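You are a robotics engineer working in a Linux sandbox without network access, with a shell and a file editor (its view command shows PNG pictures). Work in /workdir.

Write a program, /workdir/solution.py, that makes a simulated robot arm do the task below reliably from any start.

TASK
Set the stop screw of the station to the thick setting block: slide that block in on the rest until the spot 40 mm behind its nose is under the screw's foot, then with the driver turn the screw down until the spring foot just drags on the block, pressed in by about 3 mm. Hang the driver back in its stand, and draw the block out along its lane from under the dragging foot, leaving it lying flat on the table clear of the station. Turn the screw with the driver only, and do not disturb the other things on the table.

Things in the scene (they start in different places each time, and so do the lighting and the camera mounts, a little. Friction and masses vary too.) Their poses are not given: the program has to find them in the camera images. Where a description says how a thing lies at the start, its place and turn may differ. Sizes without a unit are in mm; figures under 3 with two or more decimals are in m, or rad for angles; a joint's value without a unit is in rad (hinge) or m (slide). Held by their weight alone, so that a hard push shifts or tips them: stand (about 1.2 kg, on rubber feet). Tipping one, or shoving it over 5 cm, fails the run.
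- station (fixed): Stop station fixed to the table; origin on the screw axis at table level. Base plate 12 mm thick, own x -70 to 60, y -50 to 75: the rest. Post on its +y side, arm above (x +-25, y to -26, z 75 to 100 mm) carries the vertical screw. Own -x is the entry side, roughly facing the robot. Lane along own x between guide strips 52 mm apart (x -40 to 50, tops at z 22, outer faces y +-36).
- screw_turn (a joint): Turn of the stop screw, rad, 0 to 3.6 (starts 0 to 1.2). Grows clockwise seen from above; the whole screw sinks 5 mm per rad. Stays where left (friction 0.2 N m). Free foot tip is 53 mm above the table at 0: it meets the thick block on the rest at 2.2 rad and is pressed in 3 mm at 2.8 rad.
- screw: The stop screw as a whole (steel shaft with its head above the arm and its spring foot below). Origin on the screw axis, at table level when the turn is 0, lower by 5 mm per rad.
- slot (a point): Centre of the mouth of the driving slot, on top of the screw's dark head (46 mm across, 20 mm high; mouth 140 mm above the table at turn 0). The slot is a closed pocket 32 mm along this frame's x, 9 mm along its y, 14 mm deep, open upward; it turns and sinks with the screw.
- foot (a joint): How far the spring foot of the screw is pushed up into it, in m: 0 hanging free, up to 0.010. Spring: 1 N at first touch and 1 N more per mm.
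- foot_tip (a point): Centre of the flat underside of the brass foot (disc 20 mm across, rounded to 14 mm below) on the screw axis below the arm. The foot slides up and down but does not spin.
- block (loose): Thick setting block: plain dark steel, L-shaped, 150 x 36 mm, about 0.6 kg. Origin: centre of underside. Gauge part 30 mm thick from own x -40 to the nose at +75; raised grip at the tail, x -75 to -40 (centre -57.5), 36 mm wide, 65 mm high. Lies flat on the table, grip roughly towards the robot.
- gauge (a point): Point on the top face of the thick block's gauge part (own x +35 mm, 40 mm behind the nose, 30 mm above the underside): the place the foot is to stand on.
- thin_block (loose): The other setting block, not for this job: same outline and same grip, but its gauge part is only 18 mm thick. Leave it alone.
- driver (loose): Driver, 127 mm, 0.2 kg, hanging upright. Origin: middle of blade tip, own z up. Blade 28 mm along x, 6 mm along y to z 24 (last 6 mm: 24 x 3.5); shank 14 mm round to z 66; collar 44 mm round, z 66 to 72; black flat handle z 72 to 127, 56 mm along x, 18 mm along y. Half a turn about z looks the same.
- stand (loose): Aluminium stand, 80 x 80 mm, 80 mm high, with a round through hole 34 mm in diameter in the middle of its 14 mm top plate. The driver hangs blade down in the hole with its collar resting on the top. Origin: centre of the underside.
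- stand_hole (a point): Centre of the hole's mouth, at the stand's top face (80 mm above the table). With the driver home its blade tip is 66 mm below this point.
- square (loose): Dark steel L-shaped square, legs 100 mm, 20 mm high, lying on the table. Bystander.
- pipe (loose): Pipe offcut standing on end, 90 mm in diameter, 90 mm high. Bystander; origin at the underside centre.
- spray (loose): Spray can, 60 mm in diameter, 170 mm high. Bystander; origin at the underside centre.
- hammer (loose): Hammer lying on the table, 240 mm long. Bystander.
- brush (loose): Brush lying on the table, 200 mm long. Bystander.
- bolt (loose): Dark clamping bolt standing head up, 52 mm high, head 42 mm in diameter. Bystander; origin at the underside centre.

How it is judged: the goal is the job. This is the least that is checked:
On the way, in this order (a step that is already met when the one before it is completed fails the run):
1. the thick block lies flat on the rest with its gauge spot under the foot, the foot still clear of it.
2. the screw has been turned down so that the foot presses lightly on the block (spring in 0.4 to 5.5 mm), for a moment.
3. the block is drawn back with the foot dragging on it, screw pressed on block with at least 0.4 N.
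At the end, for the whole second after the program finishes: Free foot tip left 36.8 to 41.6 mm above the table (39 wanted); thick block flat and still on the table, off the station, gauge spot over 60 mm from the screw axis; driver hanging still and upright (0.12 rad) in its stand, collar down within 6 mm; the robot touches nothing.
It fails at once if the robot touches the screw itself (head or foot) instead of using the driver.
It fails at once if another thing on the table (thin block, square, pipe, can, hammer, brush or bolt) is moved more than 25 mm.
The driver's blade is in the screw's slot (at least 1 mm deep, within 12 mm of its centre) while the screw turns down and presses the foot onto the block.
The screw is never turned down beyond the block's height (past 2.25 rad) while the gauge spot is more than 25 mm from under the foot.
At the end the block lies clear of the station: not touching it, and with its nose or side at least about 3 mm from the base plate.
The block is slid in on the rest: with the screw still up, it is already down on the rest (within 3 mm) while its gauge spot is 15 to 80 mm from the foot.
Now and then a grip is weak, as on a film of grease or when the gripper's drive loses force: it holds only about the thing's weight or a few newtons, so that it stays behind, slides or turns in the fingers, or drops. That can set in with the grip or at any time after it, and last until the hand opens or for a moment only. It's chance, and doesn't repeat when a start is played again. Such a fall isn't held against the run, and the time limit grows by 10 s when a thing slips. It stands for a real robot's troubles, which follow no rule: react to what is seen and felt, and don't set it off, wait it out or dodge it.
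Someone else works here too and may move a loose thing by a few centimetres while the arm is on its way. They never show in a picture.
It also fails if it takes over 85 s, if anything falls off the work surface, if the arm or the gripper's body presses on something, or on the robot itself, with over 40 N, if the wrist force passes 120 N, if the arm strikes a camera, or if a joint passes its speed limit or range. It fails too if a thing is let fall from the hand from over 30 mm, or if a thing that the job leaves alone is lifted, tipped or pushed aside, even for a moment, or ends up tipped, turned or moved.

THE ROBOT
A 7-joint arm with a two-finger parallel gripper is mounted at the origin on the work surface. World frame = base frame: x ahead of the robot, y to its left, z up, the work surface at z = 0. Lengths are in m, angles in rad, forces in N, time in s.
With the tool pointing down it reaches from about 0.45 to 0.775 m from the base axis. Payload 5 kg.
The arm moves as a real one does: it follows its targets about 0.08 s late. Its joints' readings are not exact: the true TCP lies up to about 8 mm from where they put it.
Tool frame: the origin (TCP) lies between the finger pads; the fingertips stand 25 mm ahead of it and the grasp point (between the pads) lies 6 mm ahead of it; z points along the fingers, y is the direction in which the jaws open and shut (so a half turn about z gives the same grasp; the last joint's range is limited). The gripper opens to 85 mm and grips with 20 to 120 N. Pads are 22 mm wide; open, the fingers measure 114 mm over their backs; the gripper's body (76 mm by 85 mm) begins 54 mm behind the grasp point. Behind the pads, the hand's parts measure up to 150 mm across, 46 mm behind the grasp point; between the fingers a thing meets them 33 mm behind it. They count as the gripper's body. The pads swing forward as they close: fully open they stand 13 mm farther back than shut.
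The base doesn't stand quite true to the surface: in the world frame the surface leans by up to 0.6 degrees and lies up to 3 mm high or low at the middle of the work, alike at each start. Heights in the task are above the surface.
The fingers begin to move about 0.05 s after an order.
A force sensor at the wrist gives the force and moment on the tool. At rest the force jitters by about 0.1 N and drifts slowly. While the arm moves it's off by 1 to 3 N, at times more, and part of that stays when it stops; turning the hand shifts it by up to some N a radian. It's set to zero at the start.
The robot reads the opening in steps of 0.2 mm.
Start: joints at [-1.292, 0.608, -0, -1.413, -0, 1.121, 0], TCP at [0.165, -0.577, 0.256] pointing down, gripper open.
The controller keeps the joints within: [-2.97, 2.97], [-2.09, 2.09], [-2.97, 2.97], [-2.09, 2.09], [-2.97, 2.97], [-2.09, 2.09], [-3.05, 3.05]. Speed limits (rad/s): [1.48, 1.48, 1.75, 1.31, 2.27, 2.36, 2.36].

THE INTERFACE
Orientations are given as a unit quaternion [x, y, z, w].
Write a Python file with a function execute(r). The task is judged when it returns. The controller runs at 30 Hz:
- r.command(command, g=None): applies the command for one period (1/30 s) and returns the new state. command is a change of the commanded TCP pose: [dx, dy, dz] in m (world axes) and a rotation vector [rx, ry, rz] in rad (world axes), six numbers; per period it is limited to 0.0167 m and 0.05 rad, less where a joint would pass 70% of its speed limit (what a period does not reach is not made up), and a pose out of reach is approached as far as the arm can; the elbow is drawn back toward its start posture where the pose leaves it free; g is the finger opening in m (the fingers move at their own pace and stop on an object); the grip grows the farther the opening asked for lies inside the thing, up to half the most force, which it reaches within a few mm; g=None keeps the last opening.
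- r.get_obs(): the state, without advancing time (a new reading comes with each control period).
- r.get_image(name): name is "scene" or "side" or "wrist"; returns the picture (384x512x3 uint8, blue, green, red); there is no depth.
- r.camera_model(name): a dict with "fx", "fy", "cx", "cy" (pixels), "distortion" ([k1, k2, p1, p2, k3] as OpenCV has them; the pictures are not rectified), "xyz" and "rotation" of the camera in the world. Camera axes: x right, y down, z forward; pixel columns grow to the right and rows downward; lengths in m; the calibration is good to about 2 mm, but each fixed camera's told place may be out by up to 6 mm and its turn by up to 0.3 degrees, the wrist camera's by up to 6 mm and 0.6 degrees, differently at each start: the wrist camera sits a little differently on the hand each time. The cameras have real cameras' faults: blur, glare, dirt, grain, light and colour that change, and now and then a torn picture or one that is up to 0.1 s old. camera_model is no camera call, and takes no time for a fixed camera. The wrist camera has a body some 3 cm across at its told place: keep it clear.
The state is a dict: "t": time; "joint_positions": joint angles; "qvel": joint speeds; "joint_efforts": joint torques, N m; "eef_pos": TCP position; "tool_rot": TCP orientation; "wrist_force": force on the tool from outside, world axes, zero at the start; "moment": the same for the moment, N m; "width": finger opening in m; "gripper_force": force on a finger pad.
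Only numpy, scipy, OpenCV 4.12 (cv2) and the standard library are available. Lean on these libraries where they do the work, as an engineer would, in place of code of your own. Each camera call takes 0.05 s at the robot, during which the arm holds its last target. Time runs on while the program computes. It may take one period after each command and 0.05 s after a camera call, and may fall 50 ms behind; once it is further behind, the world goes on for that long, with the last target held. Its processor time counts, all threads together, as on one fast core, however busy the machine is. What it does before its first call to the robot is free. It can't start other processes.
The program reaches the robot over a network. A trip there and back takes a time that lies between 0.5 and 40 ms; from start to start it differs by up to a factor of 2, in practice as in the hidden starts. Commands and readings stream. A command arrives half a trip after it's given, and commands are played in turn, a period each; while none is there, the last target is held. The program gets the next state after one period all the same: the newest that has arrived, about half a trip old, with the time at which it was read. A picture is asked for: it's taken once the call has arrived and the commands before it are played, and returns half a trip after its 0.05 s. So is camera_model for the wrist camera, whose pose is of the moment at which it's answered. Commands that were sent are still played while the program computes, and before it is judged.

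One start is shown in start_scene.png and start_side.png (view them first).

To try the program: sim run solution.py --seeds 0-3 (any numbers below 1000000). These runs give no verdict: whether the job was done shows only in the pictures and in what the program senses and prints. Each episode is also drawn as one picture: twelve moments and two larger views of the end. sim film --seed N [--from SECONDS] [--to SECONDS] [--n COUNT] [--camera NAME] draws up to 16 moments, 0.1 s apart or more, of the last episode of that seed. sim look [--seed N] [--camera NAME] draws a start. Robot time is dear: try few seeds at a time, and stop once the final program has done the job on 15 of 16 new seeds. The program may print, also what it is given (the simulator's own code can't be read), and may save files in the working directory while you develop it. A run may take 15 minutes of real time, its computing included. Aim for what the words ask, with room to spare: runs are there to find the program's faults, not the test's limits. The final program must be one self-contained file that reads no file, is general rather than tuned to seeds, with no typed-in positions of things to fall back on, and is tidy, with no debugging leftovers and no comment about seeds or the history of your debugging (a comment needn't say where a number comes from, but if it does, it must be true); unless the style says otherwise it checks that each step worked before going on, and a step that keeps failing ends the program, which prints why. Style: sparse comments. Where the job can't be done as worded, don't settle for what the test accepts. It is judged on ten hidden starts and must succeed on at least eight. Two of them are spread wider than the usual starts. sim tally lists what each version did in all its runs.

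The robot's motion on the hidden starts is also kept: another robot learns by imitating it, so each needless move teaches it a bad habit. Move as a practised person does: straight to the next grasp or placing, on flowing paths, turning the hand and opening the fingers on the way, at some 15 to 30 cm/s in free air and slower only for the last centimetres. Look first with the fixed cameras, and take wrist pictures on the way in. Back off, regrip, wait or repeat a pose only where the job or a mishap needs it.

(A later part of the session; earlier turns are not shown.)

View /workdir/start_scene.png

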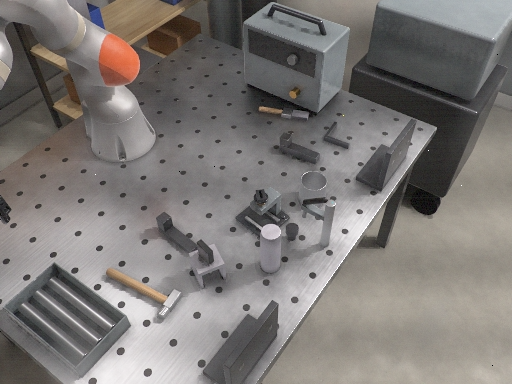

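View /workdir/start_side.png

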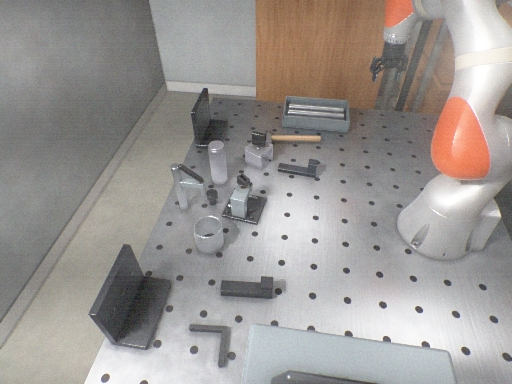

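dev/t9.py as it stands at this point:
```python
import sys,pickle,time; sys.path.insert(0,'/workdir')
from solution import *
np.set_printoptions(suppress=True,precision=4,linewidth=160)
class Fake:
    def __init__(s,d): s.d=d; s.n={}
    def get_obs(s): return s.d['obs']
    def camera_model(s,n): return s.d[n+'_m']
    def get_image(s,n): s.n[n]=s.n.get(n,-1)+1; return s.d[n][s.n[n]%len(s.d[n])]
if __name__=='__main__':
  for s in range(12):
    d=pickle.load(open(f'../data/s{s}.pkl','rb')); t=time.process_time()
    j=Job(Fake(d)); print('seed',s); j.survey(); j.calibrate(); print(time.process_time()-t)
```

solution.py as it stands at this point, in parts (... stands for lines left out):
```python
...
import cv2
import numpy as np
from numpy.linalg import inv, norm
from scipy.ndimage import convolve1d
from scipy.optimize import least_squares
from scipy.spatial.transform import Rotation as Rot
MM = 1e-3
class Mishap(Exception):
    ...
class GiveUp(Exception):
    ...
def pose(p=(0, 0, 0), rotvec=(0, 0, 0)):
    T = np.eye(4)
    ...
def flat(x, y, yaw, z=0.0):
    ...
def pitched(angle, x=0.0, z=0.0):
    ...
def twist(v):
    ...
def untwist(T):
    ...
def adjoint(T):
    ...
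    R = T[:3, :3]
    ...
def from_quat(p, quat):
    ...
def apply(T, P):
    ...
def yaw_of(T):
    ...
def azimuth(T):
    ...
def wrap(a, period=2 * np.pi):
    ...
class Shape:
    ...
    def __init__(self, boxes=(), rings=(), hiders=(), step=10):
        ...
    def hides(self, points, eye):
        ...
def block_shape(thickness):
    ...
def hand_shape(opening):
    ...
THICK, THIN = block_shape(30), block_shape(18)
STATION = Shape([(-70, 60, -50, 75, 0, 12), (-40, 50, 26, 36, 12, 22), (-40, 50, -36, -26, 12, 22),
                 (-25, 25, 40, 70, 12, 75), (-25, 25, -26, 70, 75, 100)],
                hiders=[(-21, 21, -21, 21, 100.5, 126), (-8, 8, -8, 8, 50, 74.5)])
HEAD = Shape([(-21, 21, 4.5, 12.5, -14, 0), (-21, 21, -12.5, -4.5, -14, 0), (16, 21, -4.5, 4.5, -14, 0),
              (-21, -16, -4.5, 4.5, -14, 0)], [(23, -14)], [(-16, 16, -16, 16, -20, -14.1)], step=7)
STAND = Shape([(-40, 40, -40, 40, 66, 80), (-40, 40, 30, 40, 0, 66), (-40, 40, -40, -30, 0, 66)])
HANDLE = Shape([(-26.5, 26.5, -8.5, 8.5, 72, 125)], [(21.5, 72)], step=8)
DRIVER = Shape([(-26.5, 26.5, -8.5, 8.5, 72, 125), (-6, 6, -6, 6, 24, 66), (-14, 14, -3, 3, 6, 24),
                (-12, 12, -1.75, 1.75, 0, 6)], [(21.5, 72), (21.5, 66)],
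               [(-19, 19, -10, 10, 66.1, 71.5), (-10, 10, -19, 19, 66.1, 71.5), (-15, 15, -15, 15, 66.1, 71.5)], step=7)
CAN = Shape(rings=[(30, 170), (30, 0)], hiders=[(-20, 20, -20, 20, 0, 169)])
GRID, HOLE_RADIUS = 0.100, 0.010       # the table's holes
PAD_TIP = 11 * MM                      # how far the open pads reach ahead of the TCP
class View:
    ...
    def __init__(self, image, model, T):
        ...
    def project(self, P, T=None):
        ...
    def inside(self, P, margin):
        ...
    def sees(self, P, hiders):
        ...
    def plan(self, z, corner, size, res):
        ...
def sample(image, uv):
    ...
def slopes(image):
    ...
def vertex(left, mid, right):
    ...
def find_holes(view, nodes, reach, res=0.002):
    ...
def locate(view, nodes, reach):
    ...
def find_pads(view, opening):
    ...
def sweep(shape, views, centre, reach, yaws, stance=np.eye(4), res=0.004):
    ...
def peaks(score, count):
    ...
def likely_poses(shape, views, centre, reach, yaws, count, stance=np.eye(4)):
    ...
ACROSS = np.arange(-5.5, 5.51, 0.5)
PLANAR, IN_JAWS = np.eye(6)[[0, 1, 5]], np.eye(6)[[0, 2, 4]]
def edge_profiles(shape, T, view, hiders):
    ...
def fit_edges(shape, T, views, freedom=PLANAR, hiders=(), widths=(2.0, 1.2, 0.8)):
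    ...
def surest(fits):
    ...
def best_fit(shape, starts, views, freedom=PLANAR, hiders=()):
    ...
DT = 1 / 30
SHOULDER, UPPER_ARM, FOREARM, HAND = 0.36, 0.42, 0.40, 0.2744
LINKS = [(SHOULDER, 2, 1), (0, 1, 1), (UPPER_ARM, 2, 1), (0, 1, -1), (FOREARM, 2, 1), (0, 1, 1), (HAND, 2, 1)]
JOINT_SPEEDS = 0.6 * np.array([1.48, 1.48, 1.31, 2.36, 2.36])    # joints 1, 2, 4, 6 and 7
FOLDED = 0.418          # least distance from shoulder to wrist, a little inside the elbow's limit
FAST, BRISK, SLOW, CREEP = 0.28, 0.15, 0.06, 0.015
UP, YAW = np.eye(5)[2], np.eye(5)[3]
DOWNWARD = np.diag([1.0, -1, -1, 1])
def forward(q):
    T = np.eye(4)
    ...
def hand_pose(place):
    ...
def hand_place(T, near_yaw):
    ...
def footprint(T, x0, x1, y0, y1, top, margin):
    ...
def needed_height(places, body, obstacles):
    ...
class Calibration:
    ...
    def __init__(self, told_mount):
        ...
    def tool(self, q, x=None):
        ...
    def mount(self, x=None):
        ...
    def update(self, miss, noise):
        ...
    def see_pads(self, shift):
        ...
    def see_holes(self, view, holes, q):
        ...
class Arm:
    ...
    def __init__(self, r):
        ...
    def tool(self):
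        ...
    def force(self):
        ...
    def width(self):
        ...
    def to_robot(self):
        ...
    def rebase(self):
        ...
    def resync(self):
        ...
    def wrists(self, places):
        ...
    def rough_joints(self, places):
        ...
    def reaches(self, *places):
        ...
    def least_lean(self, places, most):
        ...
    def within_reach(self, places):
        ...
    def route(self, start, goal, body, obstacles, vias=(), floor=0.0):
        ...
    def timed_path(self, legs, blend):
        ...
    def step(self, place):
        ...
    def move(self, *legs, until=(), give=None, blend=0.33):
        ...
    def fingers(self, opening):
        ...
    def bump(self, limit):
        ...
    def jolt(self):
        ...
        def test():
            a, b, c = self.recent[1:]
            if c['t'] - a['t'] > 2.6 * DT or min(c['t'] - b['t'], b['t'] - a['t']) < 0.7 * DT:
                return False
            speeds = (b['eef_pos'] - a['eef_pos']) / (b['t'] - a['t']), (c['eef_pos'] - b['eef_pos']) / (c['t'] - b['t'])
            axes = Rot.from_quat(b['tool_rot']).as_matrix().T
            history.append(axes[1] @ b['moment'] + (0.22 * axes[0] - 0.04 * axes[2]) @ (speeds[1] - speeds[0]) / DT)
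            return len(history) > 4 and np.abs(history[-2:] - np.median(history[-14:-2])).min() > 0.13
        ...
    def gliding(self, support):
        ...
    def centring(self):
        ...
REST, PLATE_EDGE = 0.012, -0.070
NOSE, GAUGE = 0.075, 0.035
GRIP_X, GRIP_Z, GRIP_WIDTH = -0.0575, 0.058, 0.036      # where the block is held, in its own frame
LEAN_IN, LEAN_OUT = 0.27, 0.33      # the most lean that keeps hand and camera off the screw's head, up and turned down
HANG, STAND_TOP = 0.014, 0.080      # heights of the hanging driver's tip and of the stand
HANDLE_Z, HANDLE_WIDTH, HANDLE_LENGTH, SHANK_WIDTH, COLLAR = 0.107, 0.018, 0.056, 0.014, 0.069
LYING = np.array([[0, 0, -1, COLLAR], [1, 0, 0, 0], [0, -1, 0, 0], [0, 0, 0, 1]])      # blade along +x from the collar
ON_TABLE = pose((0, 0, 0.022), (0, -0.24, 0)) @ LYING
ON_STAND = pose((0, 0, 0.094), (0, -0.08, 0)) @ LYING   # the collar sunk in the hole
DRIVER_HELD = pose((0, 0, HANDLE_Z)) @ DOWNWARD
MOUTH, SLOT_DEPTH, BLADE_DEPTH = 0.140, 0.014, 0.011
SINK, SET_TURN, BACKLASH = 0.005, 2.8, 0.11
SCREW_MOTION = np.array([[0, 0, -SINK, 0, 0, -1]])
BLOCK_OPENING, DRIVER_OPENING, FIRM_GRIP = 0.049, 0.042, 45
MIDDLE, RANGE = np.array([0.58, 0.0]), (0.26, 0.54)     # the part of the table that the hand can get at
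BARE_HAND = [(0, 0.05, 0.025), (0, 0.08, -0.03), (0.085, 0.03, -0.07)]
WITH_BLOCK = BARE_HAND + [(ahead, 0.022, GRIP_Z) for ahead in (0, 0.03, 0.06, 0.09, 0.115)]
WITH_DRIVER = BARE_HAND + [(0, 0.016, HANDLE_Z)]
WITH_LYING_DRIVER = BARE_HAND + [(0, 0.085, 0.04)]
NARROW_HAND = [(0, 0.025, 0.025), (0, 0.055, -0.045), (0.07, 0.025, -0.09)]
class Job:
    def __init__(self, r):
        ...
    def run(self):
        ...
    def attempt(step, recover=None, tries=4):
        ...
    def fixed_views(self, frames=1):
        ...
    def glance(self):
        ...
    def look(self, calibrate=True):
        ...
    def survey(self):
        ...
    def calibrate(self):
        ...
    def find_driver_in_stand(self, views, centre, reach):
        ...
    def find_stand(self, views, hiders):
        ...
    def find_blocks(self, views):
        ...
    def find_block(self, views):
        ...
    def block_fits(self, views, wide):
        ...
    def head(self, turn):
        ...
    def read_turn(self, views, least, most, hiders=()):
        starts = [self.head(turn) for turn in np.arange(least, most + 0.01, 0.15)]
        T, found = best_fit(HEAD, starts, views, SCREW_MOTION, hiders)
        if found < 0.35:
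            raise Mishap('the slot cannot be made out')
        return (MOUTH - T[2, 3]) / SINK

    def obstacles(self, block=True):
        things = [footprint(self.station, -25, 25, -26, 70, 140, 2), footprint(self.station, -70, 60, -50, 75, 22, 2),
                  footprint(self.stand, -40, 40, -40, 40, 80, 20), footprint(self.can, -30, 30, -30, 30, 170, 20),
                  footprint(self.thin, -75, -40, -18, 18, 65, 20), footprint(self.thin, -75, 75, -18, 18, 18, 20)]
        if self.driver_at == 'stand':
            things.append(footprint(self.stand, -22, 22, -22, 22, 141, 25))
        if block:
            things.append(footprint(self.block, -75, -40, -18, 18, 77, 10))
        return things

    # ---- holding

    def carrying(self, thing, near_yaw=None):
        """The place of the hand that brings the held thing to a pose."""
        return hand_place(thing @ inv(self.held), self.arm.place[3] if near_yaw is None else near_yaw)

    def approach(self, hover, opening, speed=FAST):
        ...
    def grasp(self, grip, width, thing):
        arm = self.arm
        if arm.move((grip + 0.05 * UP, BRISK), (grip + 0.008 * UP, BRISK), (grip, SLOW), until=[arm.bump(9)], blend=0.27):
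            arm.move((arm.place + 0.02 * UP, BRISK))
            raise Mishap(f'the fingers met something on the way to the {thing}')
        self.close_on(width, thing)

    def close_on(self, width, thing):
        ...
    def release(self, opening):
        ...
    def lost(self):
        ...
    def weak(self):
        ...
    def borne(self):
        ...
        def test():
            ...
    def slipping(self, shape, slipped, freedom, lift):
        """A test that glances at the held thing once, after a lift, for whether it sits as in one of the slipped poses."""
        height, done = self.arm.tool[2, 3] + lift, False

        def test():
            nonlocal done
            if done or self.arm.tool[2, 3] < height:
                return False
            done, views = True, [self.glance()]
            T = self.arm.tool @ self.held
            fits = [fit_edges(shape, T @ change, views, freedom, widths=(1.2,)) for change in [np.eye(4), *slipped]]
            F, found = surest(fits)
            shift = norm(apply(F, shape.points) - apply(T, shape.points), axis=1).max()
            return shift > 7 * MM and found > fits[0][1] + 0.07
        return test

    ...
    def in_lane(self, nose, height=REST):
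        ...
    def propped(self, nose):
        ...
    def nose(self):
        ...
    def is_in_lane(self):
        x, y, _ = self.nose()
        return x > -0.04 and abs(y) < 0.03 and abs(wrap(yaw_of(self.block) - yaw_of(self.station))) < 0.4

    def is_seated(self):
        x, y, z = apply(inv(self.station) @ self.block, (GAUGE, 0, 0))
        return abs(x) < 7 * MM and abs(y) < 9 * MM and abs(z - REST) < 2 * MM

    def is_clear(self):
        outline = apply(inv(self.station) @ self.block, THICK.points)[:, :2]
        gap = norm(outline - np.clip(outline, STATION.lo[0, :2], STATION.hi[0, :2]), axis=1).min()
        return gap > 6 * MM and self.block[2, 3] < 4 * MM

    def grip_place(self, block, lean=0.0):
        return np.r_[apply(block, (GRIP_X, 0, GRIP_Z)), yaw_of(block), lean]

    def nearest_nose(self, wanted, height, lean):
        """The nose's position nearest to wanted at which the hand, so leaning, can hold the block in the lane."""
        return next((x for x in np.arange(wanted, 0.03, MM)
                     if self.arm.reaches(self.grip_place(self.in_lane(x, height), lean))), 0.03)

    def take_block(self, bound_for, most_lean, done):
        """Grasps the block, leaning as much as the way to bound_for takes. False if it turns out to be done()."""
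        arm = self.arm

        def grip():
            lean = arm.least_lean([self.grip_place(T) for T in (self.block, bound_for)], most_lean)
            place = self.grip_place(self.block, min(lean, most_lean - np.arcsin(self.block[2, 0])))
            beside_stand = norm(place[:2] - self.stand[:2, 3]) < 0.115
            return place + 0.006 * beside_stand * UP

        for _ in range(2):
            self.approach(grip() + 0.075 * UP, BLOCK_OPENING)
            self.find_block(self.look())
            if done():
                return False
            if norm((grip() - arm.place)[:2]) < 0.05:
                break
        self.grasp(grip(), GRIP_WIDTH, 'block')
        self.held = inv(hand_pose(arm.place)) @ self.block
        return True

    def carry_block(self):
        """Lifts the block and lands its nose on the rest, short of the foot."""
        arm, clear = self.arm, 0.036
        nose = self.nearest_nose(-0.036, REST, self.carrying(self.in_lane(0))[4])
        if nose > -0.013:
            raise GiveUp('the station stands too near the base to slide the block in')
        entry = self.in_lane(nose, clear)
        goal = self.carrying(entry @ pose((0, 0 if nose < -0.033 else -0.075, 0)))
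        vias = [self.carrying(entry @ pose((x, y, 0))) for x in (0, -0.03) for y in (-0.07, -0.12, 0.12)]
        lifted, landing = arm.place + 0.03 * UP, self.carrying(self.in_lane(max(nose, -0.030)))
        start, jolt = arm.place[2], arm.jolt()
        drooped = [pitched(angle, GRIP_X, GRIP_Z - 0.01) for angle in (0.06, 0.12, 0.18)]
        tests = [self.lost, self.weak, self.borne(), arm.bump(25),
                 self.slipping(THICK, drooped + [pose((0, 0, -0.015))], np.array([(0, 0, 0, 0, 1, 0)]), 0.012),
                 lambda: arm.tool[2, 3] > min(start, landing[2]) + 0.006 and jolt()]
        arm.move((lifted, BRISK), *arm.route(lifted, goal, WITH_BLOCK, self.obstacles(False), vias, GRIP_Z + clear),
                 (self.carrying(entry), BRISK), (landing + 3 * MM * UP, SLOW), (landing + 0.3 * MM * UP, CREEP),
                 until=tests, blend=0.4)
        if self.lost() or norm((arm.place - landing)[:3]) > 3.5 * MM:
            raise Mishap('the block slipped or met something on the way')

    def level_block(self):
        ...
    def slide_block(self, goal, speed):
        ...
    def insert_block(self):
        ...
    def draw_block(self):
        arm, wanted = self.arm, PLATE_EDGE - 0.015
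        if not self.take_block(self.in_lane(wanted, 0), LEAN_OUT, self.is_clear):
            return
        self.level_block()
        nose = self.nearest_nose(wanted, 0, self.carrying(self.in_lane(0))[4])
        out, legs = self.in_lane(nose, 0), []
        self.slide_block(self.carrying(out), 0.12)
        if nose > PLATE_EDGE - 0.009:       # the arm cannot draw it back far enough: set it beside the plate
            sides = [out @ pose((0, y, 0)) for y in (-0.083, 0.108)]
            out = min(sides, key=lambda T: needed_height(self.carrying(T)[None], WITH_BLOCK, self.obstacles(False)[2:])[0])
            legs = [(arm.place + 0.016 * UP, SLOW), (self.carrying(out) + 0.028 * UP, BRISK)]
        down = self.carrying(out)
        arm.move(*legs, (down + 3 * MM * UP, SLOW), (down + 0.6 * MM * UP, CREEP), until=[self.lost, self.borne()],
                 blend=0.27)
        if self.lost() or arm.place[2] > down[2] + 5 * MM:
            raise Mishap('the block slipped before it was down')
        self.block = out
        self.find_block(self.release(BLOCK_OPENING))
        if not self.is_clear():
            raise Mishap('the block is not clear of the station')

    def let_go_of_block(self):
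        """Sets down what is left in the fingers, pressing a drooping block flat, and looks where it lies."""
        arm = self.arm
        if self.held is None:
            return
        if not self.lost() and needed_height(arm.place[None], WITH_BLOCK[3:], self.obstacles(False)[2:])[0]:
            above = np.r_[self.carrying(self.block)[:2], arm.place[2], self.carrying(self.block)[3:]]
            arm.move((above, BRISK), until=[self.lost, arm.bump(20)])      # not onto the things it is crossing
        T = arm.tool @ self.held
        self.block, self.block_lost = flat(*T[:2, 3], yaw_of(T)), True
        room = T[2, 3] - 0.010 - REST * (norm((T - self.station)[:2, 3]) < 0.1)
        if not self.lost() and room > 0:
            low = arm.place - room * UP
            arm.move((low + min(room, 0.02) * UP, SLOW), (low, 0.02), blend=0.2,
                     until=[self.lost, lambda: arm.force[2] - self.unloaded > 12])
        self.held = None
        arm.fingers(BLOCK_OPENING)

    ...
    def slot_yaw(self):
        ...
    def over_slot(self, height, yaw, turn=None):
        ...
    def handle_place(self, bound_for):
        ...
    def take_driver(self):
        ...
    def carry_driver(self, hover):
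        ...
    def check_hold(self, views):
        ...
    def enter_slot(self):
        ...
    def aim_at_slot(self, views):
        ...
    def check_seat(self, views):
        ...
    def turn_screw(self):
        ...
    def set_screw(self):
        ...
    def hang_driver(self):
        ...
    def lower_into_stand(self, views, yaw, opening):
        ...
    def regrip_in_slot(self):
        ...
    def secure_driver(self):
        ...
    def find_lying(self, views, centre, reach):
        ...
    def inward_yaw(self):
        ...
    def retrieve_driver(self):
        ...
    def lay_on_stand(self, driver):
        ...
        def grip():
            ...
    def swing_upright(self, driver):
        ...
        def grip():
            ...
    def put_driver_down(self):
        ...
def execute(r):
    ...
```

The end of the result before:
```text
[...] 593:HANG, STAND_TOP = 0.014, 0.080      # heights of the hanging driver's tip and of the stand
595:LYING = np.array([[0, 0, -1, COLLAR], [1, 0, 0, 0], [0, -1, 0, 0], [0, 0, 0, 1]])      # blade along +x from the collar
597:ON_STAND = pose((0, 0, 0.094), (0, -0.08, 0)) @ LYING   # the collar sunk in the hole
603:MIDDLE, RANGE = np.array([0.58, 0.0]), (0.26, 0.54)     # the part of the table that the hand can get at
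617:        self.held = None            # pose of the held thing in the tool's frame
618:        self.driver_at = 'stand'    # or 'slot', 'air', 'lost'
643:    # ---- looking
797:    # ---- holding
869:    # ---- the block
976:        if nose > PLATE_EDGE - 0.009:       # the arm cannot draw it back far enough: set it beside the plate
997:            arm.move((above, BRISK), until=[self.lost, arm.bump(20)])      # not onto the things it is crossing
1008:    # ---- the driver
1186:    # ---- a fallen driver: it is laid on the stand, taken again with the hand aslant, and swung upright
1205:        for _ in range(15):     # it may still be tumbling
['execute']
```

```bash
cd /workdir && python3 - <<'P'
for fn in ('solution.py','dev/solution_dbg.py'):
    s=open(fn).read()
    def rep(a,b):
        global s
        assert s.count(a)==1,a
        s=s.replace(a,b)
    rep("""speeds = (b['eef_pos'] - a['eef_pos']) / (b['t'] - a['t']), (c['eef_pos'] - b['eef_pos']) / (c['t'] - b['t'])""",
        """speeds = [(v['eef_pos'] - u['eef_pos']) / (v['t'] - u['t']) for u, v in ((a, b), (b, c))]""")
    rep("""        if arm.move((grip + 0.05 * UP, BRISK), (grip + 0.008 * UP, BRISK), (grip, SLOW), until=[arm.bump(9)], blend=0.27):
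""","""        legs = (grip + 0.05 * UP, BRISK), (grip + 0.008 * UP, BRISK), (grip, SLOW)
        if arm.move(*legs, until=[arm.bump(9)], blend=0.27):
""")
    rep("A test that glances at the held thing once, after a lift, for whether it sits as in one of the slipped poses.","A test that glances at the held thing once, after a lift, to see if it sits in one of the slipped poses.")
    rep("""            sides = [out @ pose((0, y, 0)) for y in (-0.083, 0.108)]
            out = min(sides, key=lambda T: needed_height(self.carrying(T)[None], WITH_BLOCK, self.obstacles(False)[2:])[0])
""","""            sides = [out @ pose((0, y, 0)) for y in (-0.083, 0.108)]
            out = min(sides, key=lambda T: needed_height(self.carrying(T)[None], WITH_BLOCK, self.loose_things())[0])
""")
    rep("WITH_BLOCK[3:], self.obstacles(False)[2:])","WITH_BLOCK[3:], self.loose_things())")
    rep("""    def obstacles(self, block=True):
        things = [footprint(self.station, -25, 25, -26, 70, 140, 2), footprint(self.station, -70, 60, -50, 75, 22, 2),
                  footprint(self.stand, -40, 40, -40, 40, 80, 20), footprint(self.can, -30, 30, -30, 30, 170, 20),
""","""    def loose_things(self):
        things = [footprint(self.stand, -40, 40, -40, 40, 80, 20), footprint(self.can, -30, 30, -30, 30, 170, 20),
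""")
    rep("""141, 25))
        if block:
""","""141, 25))
        return things

    def obstacles(self, block=True):
        things = [footprint(self.station, -25, 25, -26, 70, 140, 2), footprint(self.station, -70, 60, -50, 75, 22, 2),
                  *self.loose_things()]
        if block:
""")
    open(fn,'w').write(s)
P
awk 'length>120{print FNR": "$0}' solution.py; grep -c DBG solution.py; sim run solution.py --seeds 100-103
```

```text
0
seed 100: ran (32.55 s, 0.89 s of it while the program computed)
  peaks (forces smoothed over 0.04 s; joint_speed as a share of its limit): {'wrist_N': 8.69, 'joint_speed': 0.59}
  printed:
    Done: the screw stands at 2.77 rad
seed 101: ran (31.97 s, 0.81 s of it while the program computed)
  peaks (forces smoothed over 0.04 s; joint_speed as a share of its limit): {'wrist_N': 10.26, 'joint_speed': 0.58}
  printed:
    Done: the screw stands at 2.83 rad
seed 102: ran (30.18 s, 1.2 s of it while the program computed)
  peaks (forces smoothed over 0.04 s; joint_speed as a share of its limit): {'wrist_N': 13.24, 'joint_speed': 0.59}; upsets: ['block was moved 26 mm at 1.9 s']
  printed:
    Done: the screw stands at 2.80 rad
seed 103: ran (29.46 s, 0.91 s of it while the program computed)
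  peaks (forces smoothed over 0.04 s; joint_speed as a share of its limit): {'wrist_N': 8.76, 'joint_speed': 0.59}; upsets: ['block was moved 18 mm at 3.4 s']
  printed:
    Done: the screw stands at 2.80 rad
seed 100 drawn, picture: /workdir/pics/film_45_100.png
seed 101 drawn, picture: /workdir/pics/film_45_101.png
seed 102 drawn, picture: /workdir/pics/film_45_102.png
seed 103 drawn, picture: /workdir/pics/film_45_103.png
4 run
```

View /workdir/pics/film_45_100.png

```bash
cd /workdir && python3 - <<'P'
import cv2,numpy as np
ims=[cv2.imread(f'pics/film_45_{s}.png')[675:,:] for s in (101,102,103)]
cv2.imwrite('pics/a.png',np.vstack(ims))
P
```

View /workdir/pics/a.png

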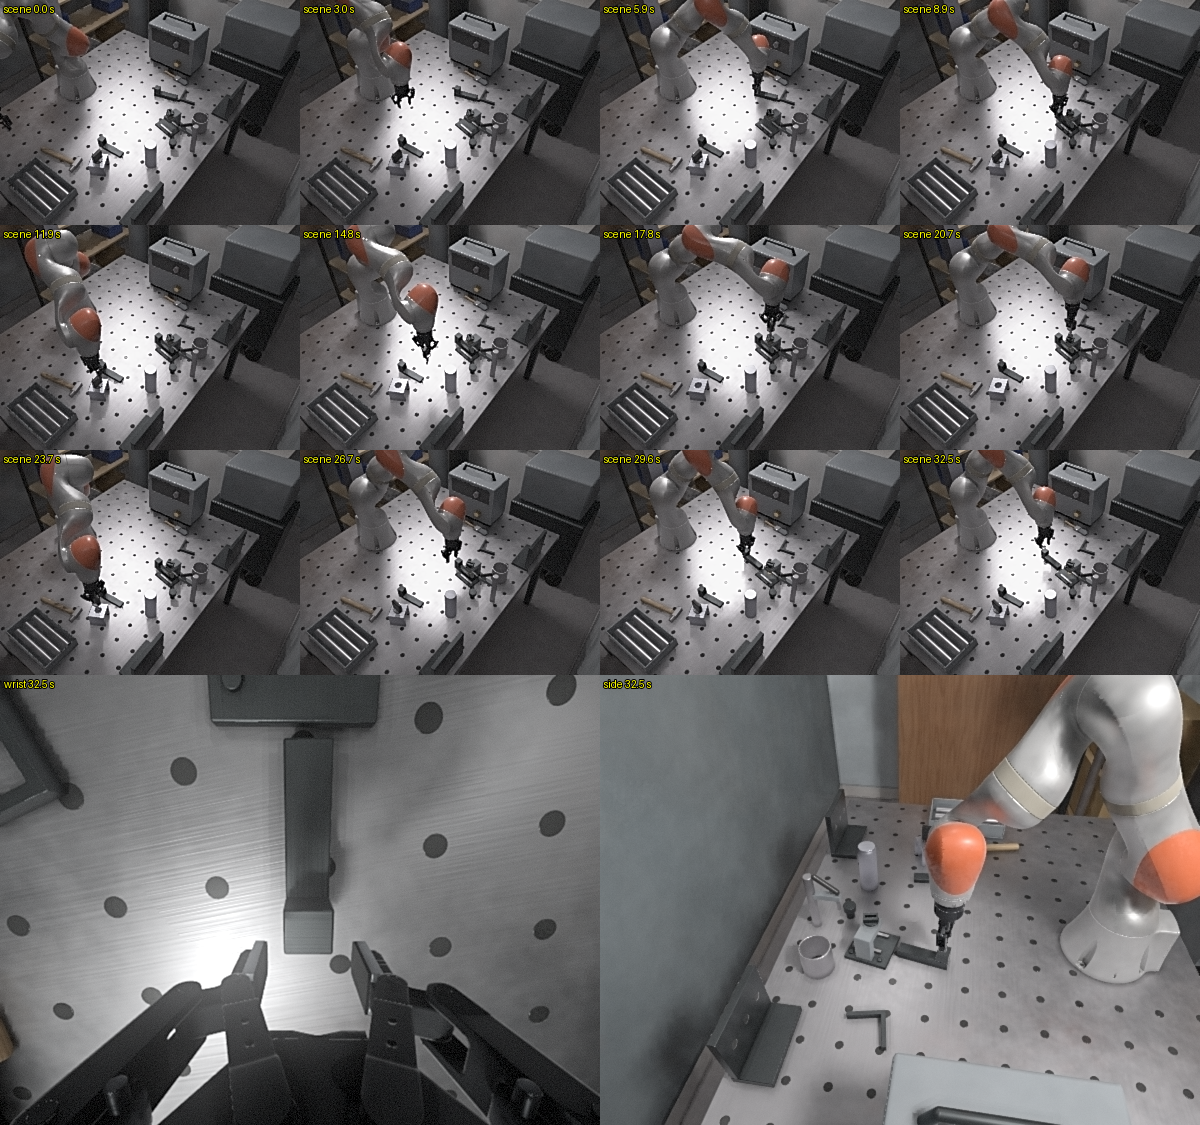

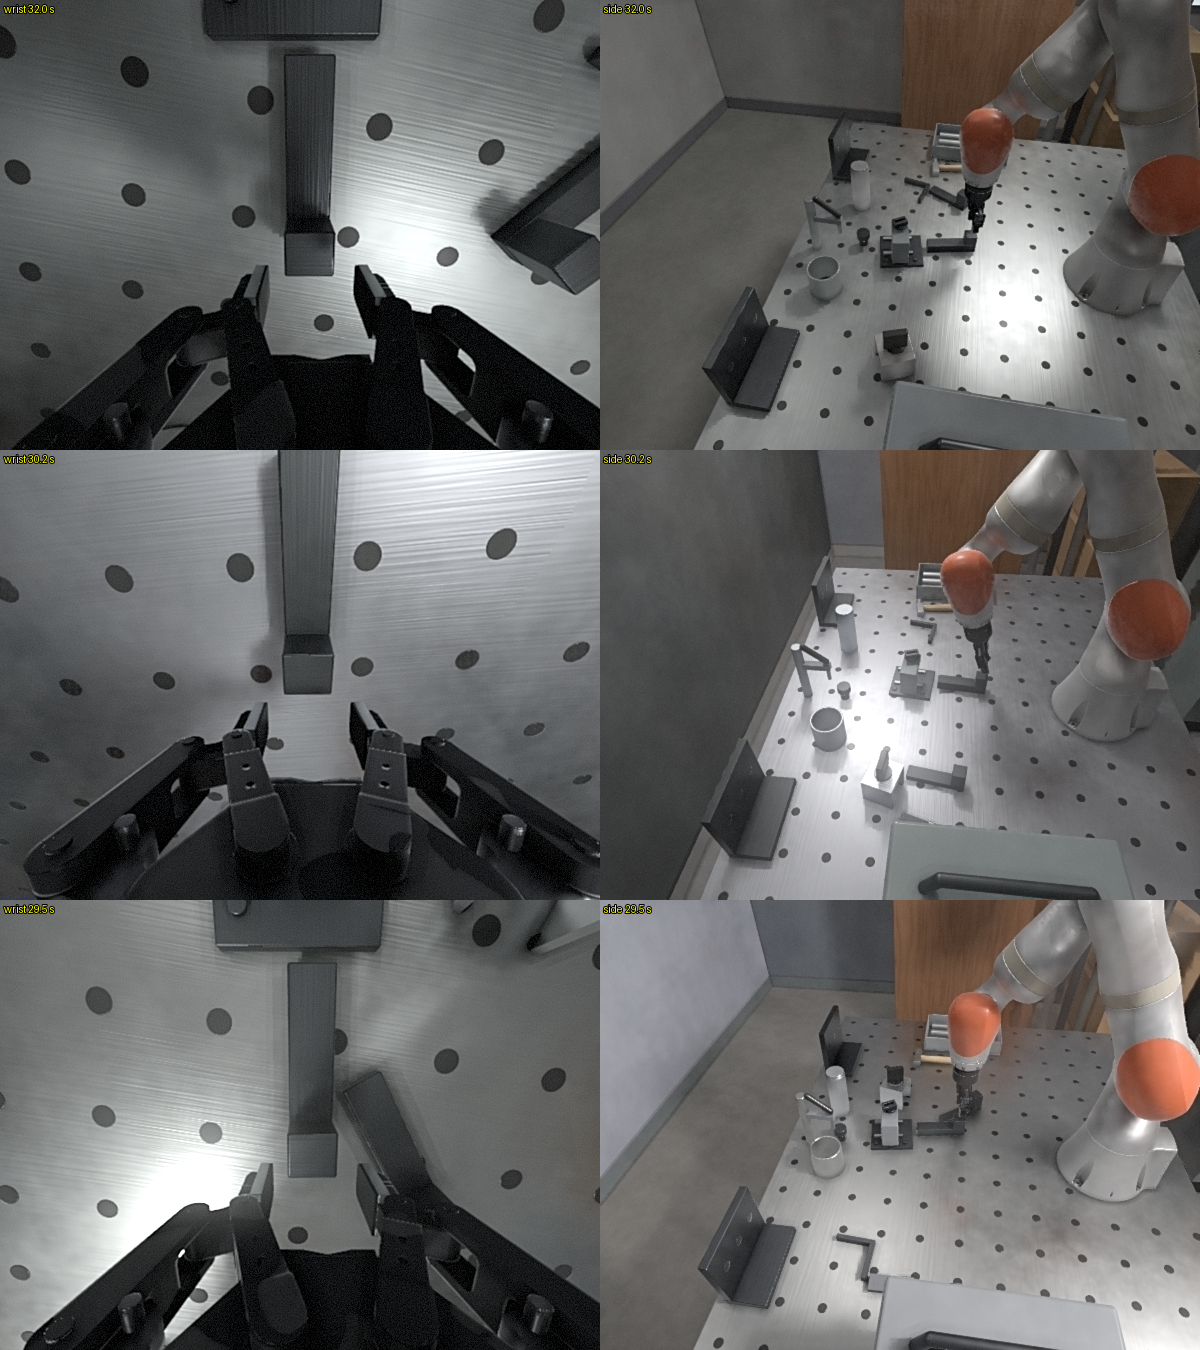

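```bash
cd /workdir/dev && cat > t21.py <<'P'
from t9 import *
rows=[]
def rec(s,j):
    S=inv(j.station); th=S@j.thin; bl=S@j.block; st=S@j.stand
    rows.append((s,th,bl,st,j.station,j.thin,j.block,j.stand))
    print(s,'st',np.round([*j.station[:2,3],yaw_of(j.station)],2),'thin',np.round([*j.thin[:2,3],yaw_of(j.thin)],2),'thick',np.round([*j.block[:2,3],yaw_of(j.block)],2),'stand',np.round(j.stand[:2,3],2),'| rel thin',np.round([*th[:2,3],yaw_of(th)],2),'rel thick',np.round([*bl[:2,3],yaw_of(bl)],2))
d=pickle.load(open(f'../data/s0.pkl','rb')); j=Job(Fake(d)); j.survey(); rec(0,j)
for s in [1,2,3,4,5,6,7,8,9,10,11,20,21,22,23,24,25,26,27]:
    L=pickle.load(open(f'../data/r{s}.pkl','rb')); p=L['pics'][:4]
    d={'obs':p[0][2],'scene':[x[1] for x in p if x[0]=='scene'],'side':[x[1] for x in p if x[0]=='side'],'scene_m':L['scene'],'side_m':L['side'],'wrist_m':L['wrist']}
    j=Job(Fake(d)); j.survey(); rec(s,j)
pickle.dump(rows,open('../data/rows.pkl','wb'))
im=np.full((1000,1400,3),255,np.uint8)
def box(T,x0,x1,y0,y1,c,off,w=1):
    P=apply(T,np.array([(x0,y0,0),(x1,y0,0),(x1,y1,0),(x0,y1,0)])*MM)[:,:2]*1000
    cv2.polylines(im,[np.int32(np.c_[P[:,0]+off,500-P[:,1]])],True,c,w,cv2.LINE_AA)
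for s,th,bl,st,S,TH,BL,ST in rows:
    box(th,-75,75,-18,18,(0,0,255),450); box(th,-75,-40,-18,18,(0,0,255),450); box(bl,-75,75,-18,18,(255,0,0),450); box(st,-40,40,-40,40,(0,160,0),450)
    box(TH,-75,75,-18,18,(0,0,255),550); box(BL,-75,75,-18,18,(255,0,0),550); box(ST,-40,40,-40,40,(0,160,0),550); box(S,-70,60,-50,75,(0,0,0),550)
box(np.eye(4),-70,60,-50,75,(0,0,0),450,2); box(np.eye(4),-235,-85,-18,18,(0,0,0),450,2)
cv2.imwrite('../pics/a.png',im)
P
python3 t21.py
```

View /workdir/pics/a.png

View /workdir/pics/film_45_103.png

```text
0 st [ 0.63 -0.06 -0.21] thin [ 0.42  0.21 -0.45] thick [ 0.43 -0.31  0.07] stand [0.57 0.27] | rel thin [-0.26  0.23 -0.24] rel thick [-0.15 -0.29  0.28]
1 st [0.55 0.01 0.19] thin [0.44 0.24 0.28] thick [ 0.43 -0.17  0.33] stand [ 0.65 -0.29] | rel thin [-0.06  0.26  0.09] rel thick [-0.14 -0.15  0.14]
2 st [ 0.69  0.09 -0.17] thin [ 0.48  0.26 -0.21] thick [ 0.5  -0.2  -0.23] stand [0.54 0.43] | rel thin [-0.24  0.13 -0.04] rel thick [-0.14 -0.32 -0.06]
3 st [0.64 0.03 0.04] thin [0.43 0.22 0.25] thick [ 0.51 -0.35 -0.74] stand [ 0.54 -0.21] | rel thin [-0.2   0.2   0.21] rel thick [-0.15 -0.37 -0.78]
4 st [ 0.6  -0.03 -0.18] thin [ 0.5   0.25 -0.18] thick [ 0.5  -0.17 -0.45] stand [0.6  0.34] | rel thin [-0.15  0.26 -0.  ] rel thick [-0.08 -0.15 -0.27]
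5 st [0.58 0.01 0.15] thin [ 0.43 -0.22  0.54] thick [0.46 0.36 0.58] stand [ 0.53 -0.28] | rel thin [-0.18 -0.2   0.39] rel thick [-0.07  0.36  0.43]
6 st [ 0.7  -0.02 -0.05] thin [ 0.52 -0.3   0.45] thick [ 0.61  0.18 -0.6 ] stand [0.65 0.27] | rel thin [-0.17 -0.29  0.5 ] rel thick [-0.1   0.19 -0.55]
7 st [ 0.59 -0.05 -0.12] thin [ 0.41  0.24 -0.44] thick [ 0.44 -0.34  0.47] stand [0.53 0.32] | rel thin [-0.22  0.27 -0.32] rel thick [-0.11 -0.3   0.59]
8 st [0.65 0.05 0.14] thin [ 0.47 -0.27 -0.19] thick [ 0.55  0.18 -0.19] stand [0.6  0.36] | rel thin [-0.22 -0.29 -0.33] rel thick [-0.08  0.15 -0.33]
9 st [ 0.7  -0.    0.13] thin [ 0.44 -0.21 -0.2 ] thick [0.52 0.33 0.46] stand [0.57 0.44] | rel thin [-0.28 -0.17 -0.33] rel thick [-0.13  0.35  0.34]
10 st [ 0.7  -0.   -0.16] thin [ 0.47  0.23 -0.42] thick [ 0.55 -0.16  0.55] stand [0.64 0.27] | rel thin [-0.26  0.2  -0.26] rel thick [-0.12 -0.18  0.71]
11 st [0.62 0.07 0.09] thin [ 0.42 -0.3  -0.34] thick [0.52 0.25 0.43] stand [0.58 0.41] | rel thin [-0.23 -0.36 -0.43] rel thick [-0.08  0.18  0.34]
20 st [ 0.61 -0.04  0.01] thin [ 0.45 -0.25 -0.36] thick [0.41 0.19 0.63] stand [0.56 0.23] | rel thin [-0.16 -0.21 -0.38] rel thick [-0.2   0.24  0.61]
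21 st [ 0.59 -0.06 -0.17] thin [ 0.51 -0.27  0.03] thick [ 0.54  0.2  -0.34] stand [ 0.62 -0.35] | rel thin [-0.05 -0.22  0.2 ] rel thick [-0.09  0.25 -0.17]
22 st [ 0.59 -0.03  0.07] thin [ 0.44 -0.25 -0.74] thick [0.46 0.36 0.9 ] stand [ 0.59 -0.3 ] | rel thin [-0.17 -0.21 -0.82] rel thick [-0.1   0.41  0.83]
23 st [ 0.62  0.06 -0.18] thin [0.46 0.26 0.08] thick [ 0.55 -0.33 -0.33] stand [0.62 0.21] | rel thin [-0.19  0.17  0.27] rel thick [ 0.01 -0.4  -0.15]
24 st [0.66 0.1  0.01] thin [ 0.49  0.24 -0.16] thick [ 0.53 -0.19 -0.19] stand [0.64 0.29] | rel thin [-0.17  0.15 -0.17] rel thick [-0.13 -0.28 -0.2 ]
25 st [ 0.67  0.   -0.06] thin [0.43 0.25 0.37] thick [ 0.54 -0.37  0.21] stand [0.59 0.41] | rel thin [-0.25  0.24  0.42] rel thick [-0.11 -0.37  0.27]
26 st [0.61 0.06 0.1 ] thin [ 0.41 -0.14  0.01] thick [ 0.52  0.26 -0.61] stand [ 0.56 -0.21] | rel thin [-0.23 -0.18 -0.09] rel thick [-0.08  0.21 -0.71]
27 st [ 0.53 -0.01 -0.08] thin [ 0.5   0.25 -0.13] thick [ 0.45 -0.14  0.04] stand [0.61 0.37] | rel thin [-0.05  0.25 -0.05] rel thick [-0.07 -0.14  0.12]
```

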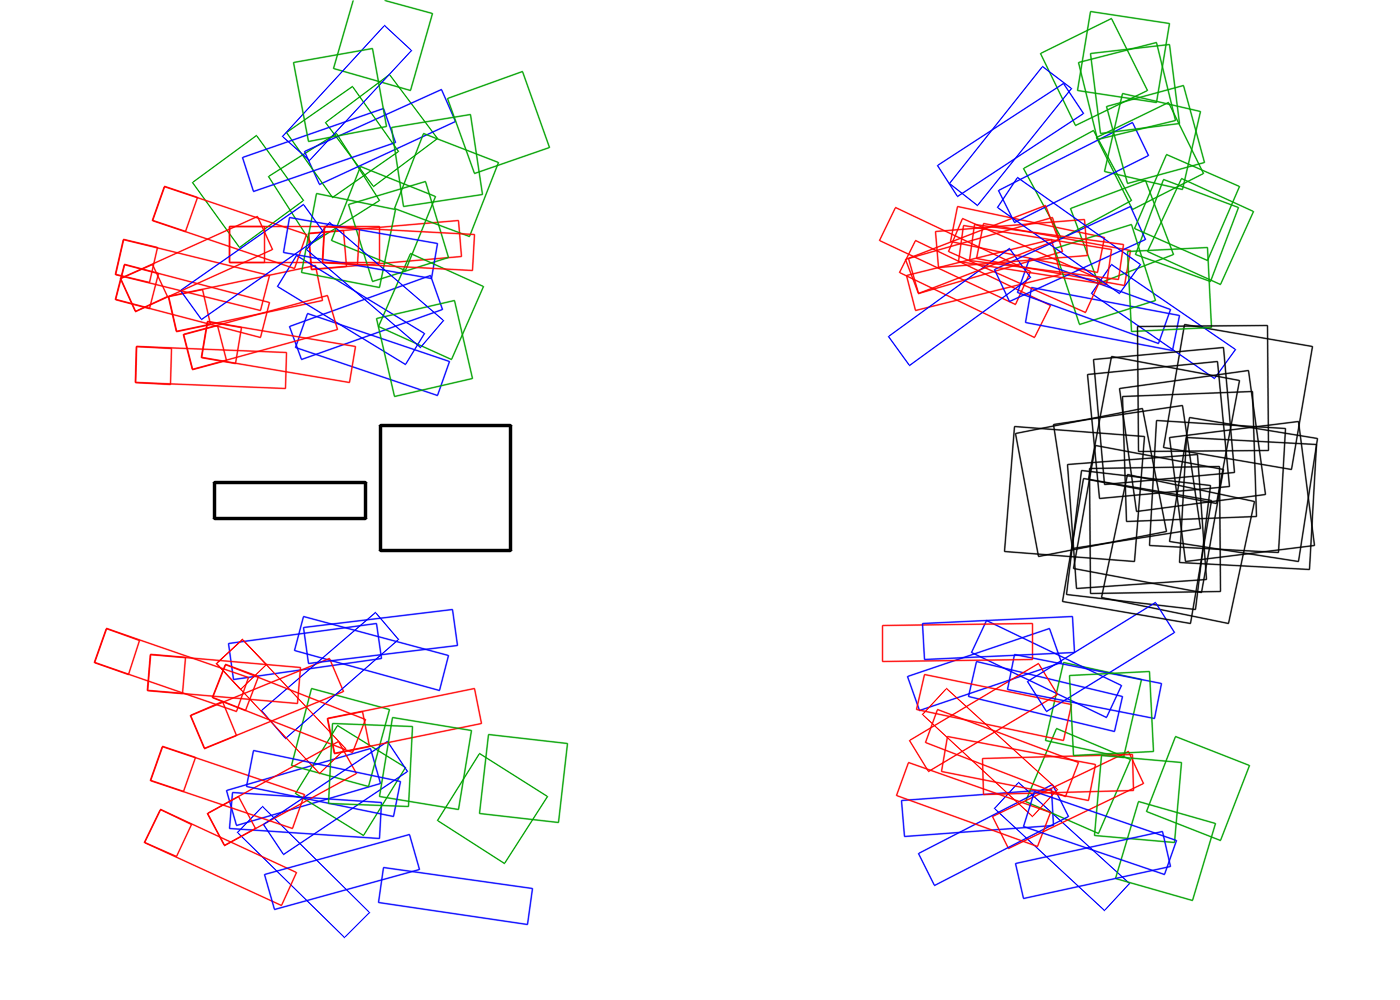

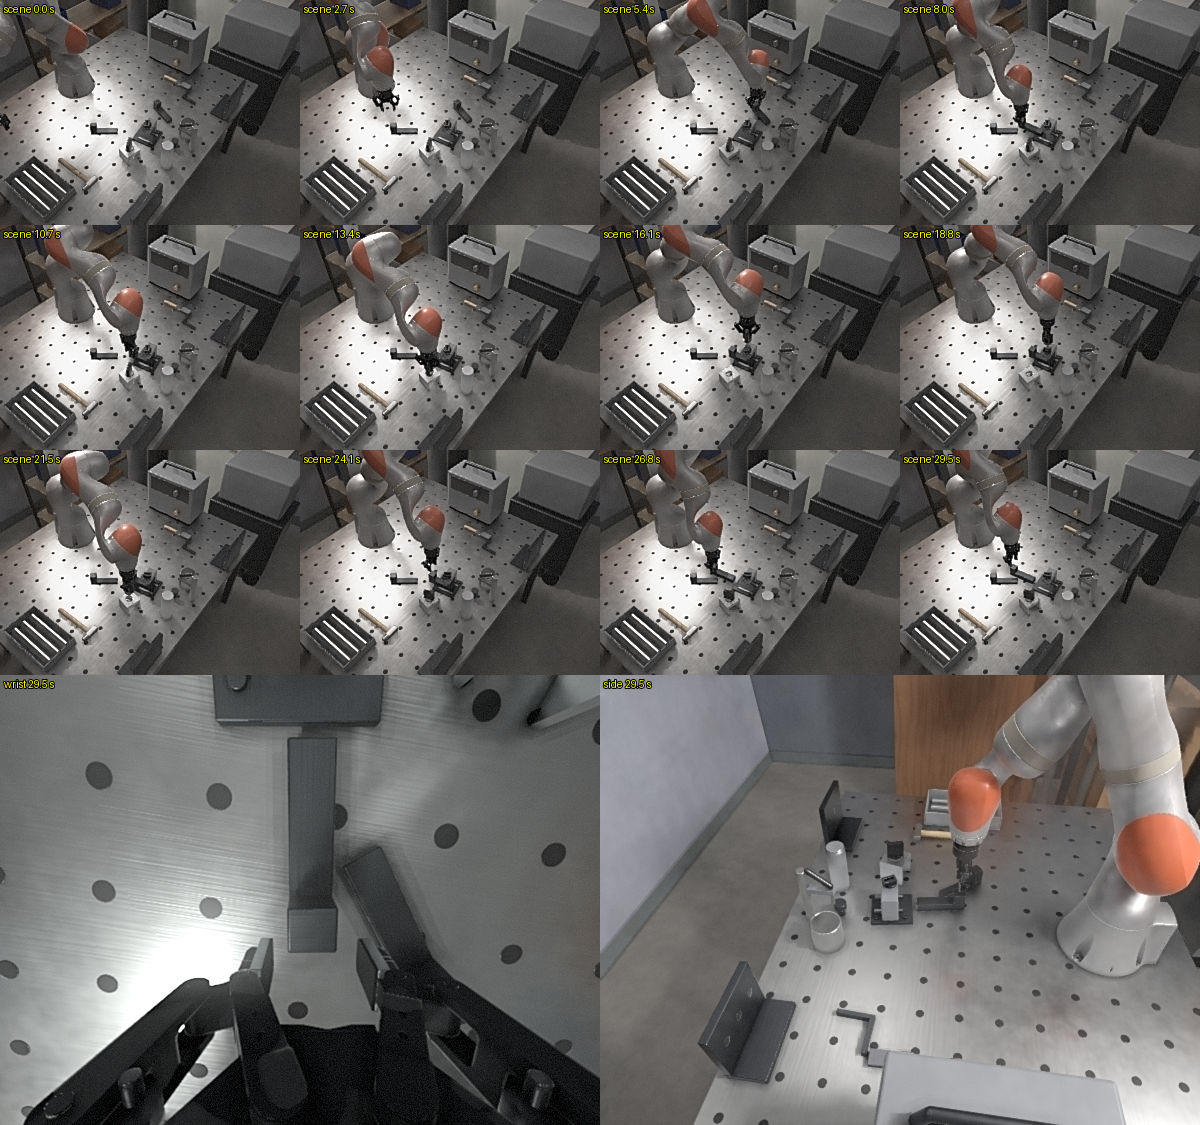

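```bash
cd /workdir && python3 - <<'P'
for fn in ('solution.py','dev/solution_dbg.py'):
    s=open(fn).read()
    def rep(a,b):
        global s
        assert s.count(a)==1,a
        s=s.replace(a,b)
    rep("""    def is_clear(self):
        outline = apply(inv(self.station) @ self.block, THICK.points)[:, :2]
        gap = norm(outline - np.clip(outline, STATION.lo[0, :2], STATION.hi[0, :2]), axis=1).min()
        return gap > 6 * MM and self.block[2, 3] < 4 * MM
""","""    def gap_to_plate(self, block):
        outline = apply(inv(self.station) @ block, THICK.points)[:, :2]
        return norm(outline - np.clip(outline, STATION.lo[0, :2], STATION.hi[0, :2]), axis=1).min()

    def is_clear(self):
        return self.gap_to_plate(self.block) > 6 * MM and self.block[2, 3] < 4 * MM

    def is_crowded(self, block):
        \"\"\"Whether the held block, at this pose, or the hand would come within a centimetre of a loose thing.\"\"\"
        place, things = self.carrying(block), [(*thing[:4], 9 * MM) for thing in self.loose_things()]
        return needed_height(place[None], WITH_BLOCK, things)[0] > place[2] + 0.01
""")
    rep("""    def take_block(self""","""    def free_nose(self, wanted, most):
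        \"\"\"The nose's position in the lane, from wanted up to most, at which the tail first has room.\"\"\"
        return next((x for x in np.arange(wanted, most, 3 * MM) if not self.is_crowded(self.in_lane(x))),
                    max(wanted, most))

    def resting_place(self, nose):
        \"\"\"The free place on the table nearest to the lane's line, with the nose this far back.\"\"\"
        for y in sorted(np.arange(-26, 27) * 5 * MM, key=abs):
            block = self.in_lane(nose, 0) @ pose((0, y, 0))
            if self.gap_to_plate(block) > (0.014 if y else 0.009) and not self.is_crowded(block):
                return block
        raise GiveUp('there is no room to set the block down')

    def take_block(self""")
    rep("""        lifted, landing = arm.place + 0.03 * UP, self.carrying(self.in_lane(max(nose, -0.030)))
""","""        lifted = arm.place + 0.03 * UP
        landing = self.carrying(self.in_lane(self.free_nose(max(nose, -0.030), -0.014)))
""")
    rep("""        out, legs = self.in_lane(nose, 0), []
        self.slide_block(self.carrying(out), 0.12)
        if nose > PLATE_EDGE - 0.009:       # the arm cannot draw it back far enough: set it beside the plate
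            sides = [out @ pose((0, y, 0)) for y in (-0.083, 0.108)]
            out = min(sides, key=lambda T: needed_height(self.carrying(T)[None], WITH_BLOCK, self.loose_things())[0])
            legs = [(arm.place + 0.016 * UP, SLOW), (self.carrying(out) + 0.028 * UP, BRISK)]
        down = self.carrying(out)
""","""        drawn, out = self.carrying(self.in_lane(self.free_nose(nose, -0.02))), self.resting_place(nose)
        down, legs = self.carrying(out), []
        self.slide_block(drawn, 0.12)
        if norm((down - drawn)[:2]) > 2 * MM:       # no reach or no room straight behind the lane
            legs = [(arm.place + 0.016 * UP, SLOW), (down + 0.028 * UP, BRISK)]
""")
    open(fn,'w').write(s)
P
cd dev; cat > t22.py <<'P'
from t9 import *
d=pickle.load(open(f'../data/s0.pkl','rb')); j=Job(Fake(d)); j.survey(); j.calibrate()
j.held=inv(hand_pose(j.grip_place(j.in_lane(0))))@j.in_lane(0); j.arm.place=j.grip_place(j.in_lane(0))
for x,y,a in [(-.26,.23,-.24),(-.22,-.09,.9),(-.22,-.07,.9),(-.2,.06,-.6),(-.15,-.075,.1),(-.2,-.09,-.7),(-.1,-.11,0)]:
    j.thin=j.station@flat(x,y,a)
    for nose in (-.085,-.06):
        t=time.process_time()
        r=inv(j.station)@j.resting_place(nose)
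        print((x,y,a),nose,'land %.3f drawn %.3f'%(j.free_nose(-.03,-.014),j.free_nose(nose,-.02)),'rest y %.3f'%r[1,3],'%.0f ms'%(1e3*(time.process_time()-t)))
P
python3 t22.py; cd ..; sim run solution.py --seeds 103
```

```text
(-0.26, 0.23, -0.24) -0.085 land -0.030 drawn -0.085 rest y 0.000 3 ms
(-0.26, 0.23, -0.24) -0.06 land -0.030 drawn -0.060 rest y -0.085 4 ms
(-0.22, -0.09, 0.9) -0.085 land -0.030 drawn -0.028 rest y 0.015 20 ms
(-0.22, -0.09, 0.9) -0.06 land -0.030 drawn -0.030 rest y 0.110 16 ms
(-0.22, -0.07, 0.9) -0.085 land -0.014 drawn -0.020 rest y 0.035 34 ms
(-0.22, -0.07, 0.9) -0.06 land -0.014 drawn -0.020 rest y 0.110 24 ms
(-0.2, 0.06, -0.6) -0.085 land -0.014 drawn -0.020 rest y -0.030 33 ms
(-0.2, 0.06, -0.6) -0.06 land -0.014 drawn -0.020 rest y -0.085 18 ms
(-0.15, -0.075, 0.1) -0.085 land -0.030 drawn -0.085 rest y 0.000 2 ms
(-0.15, -0.075, 0.1) -0.06 land -0.030 drawn -0.060 rest y 0.110 9 ms
(-0.2, -0.09, -0.7) -0.085 land -0.030 drawn -0.052 rest y 0.025 18 ms
(-0.2, -0.09, -0.7) -0.06 land -0.030 drawn -0.054 rest y 0.110 9 ms
(-0.1, -0.11, 0) -0.085 land -0.030 drawn -0.085 rest y 0.000 2 ms
(-0.1, -0.11, 0) -0.06 land -0.030 drawn -0.060 rest y 0.110 7 ms
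seed 103: ran (32.33 s, 1.19 s of it while the program computed)
  peaks (forces smoothed over 0.04 s; joint_speed as a share of its limit): {'wrist_N': 8.76, 'joint_speed': 0.59}; upsets: ['block was moved 18 mm at 3.4 s']
  printed:
    insert_block: the block slipped or met something on the way
    Done: the screw stands at 2.81 rad
seed 103 drawn, picture: /workdir/pics/film_46_103.png
1 run
```

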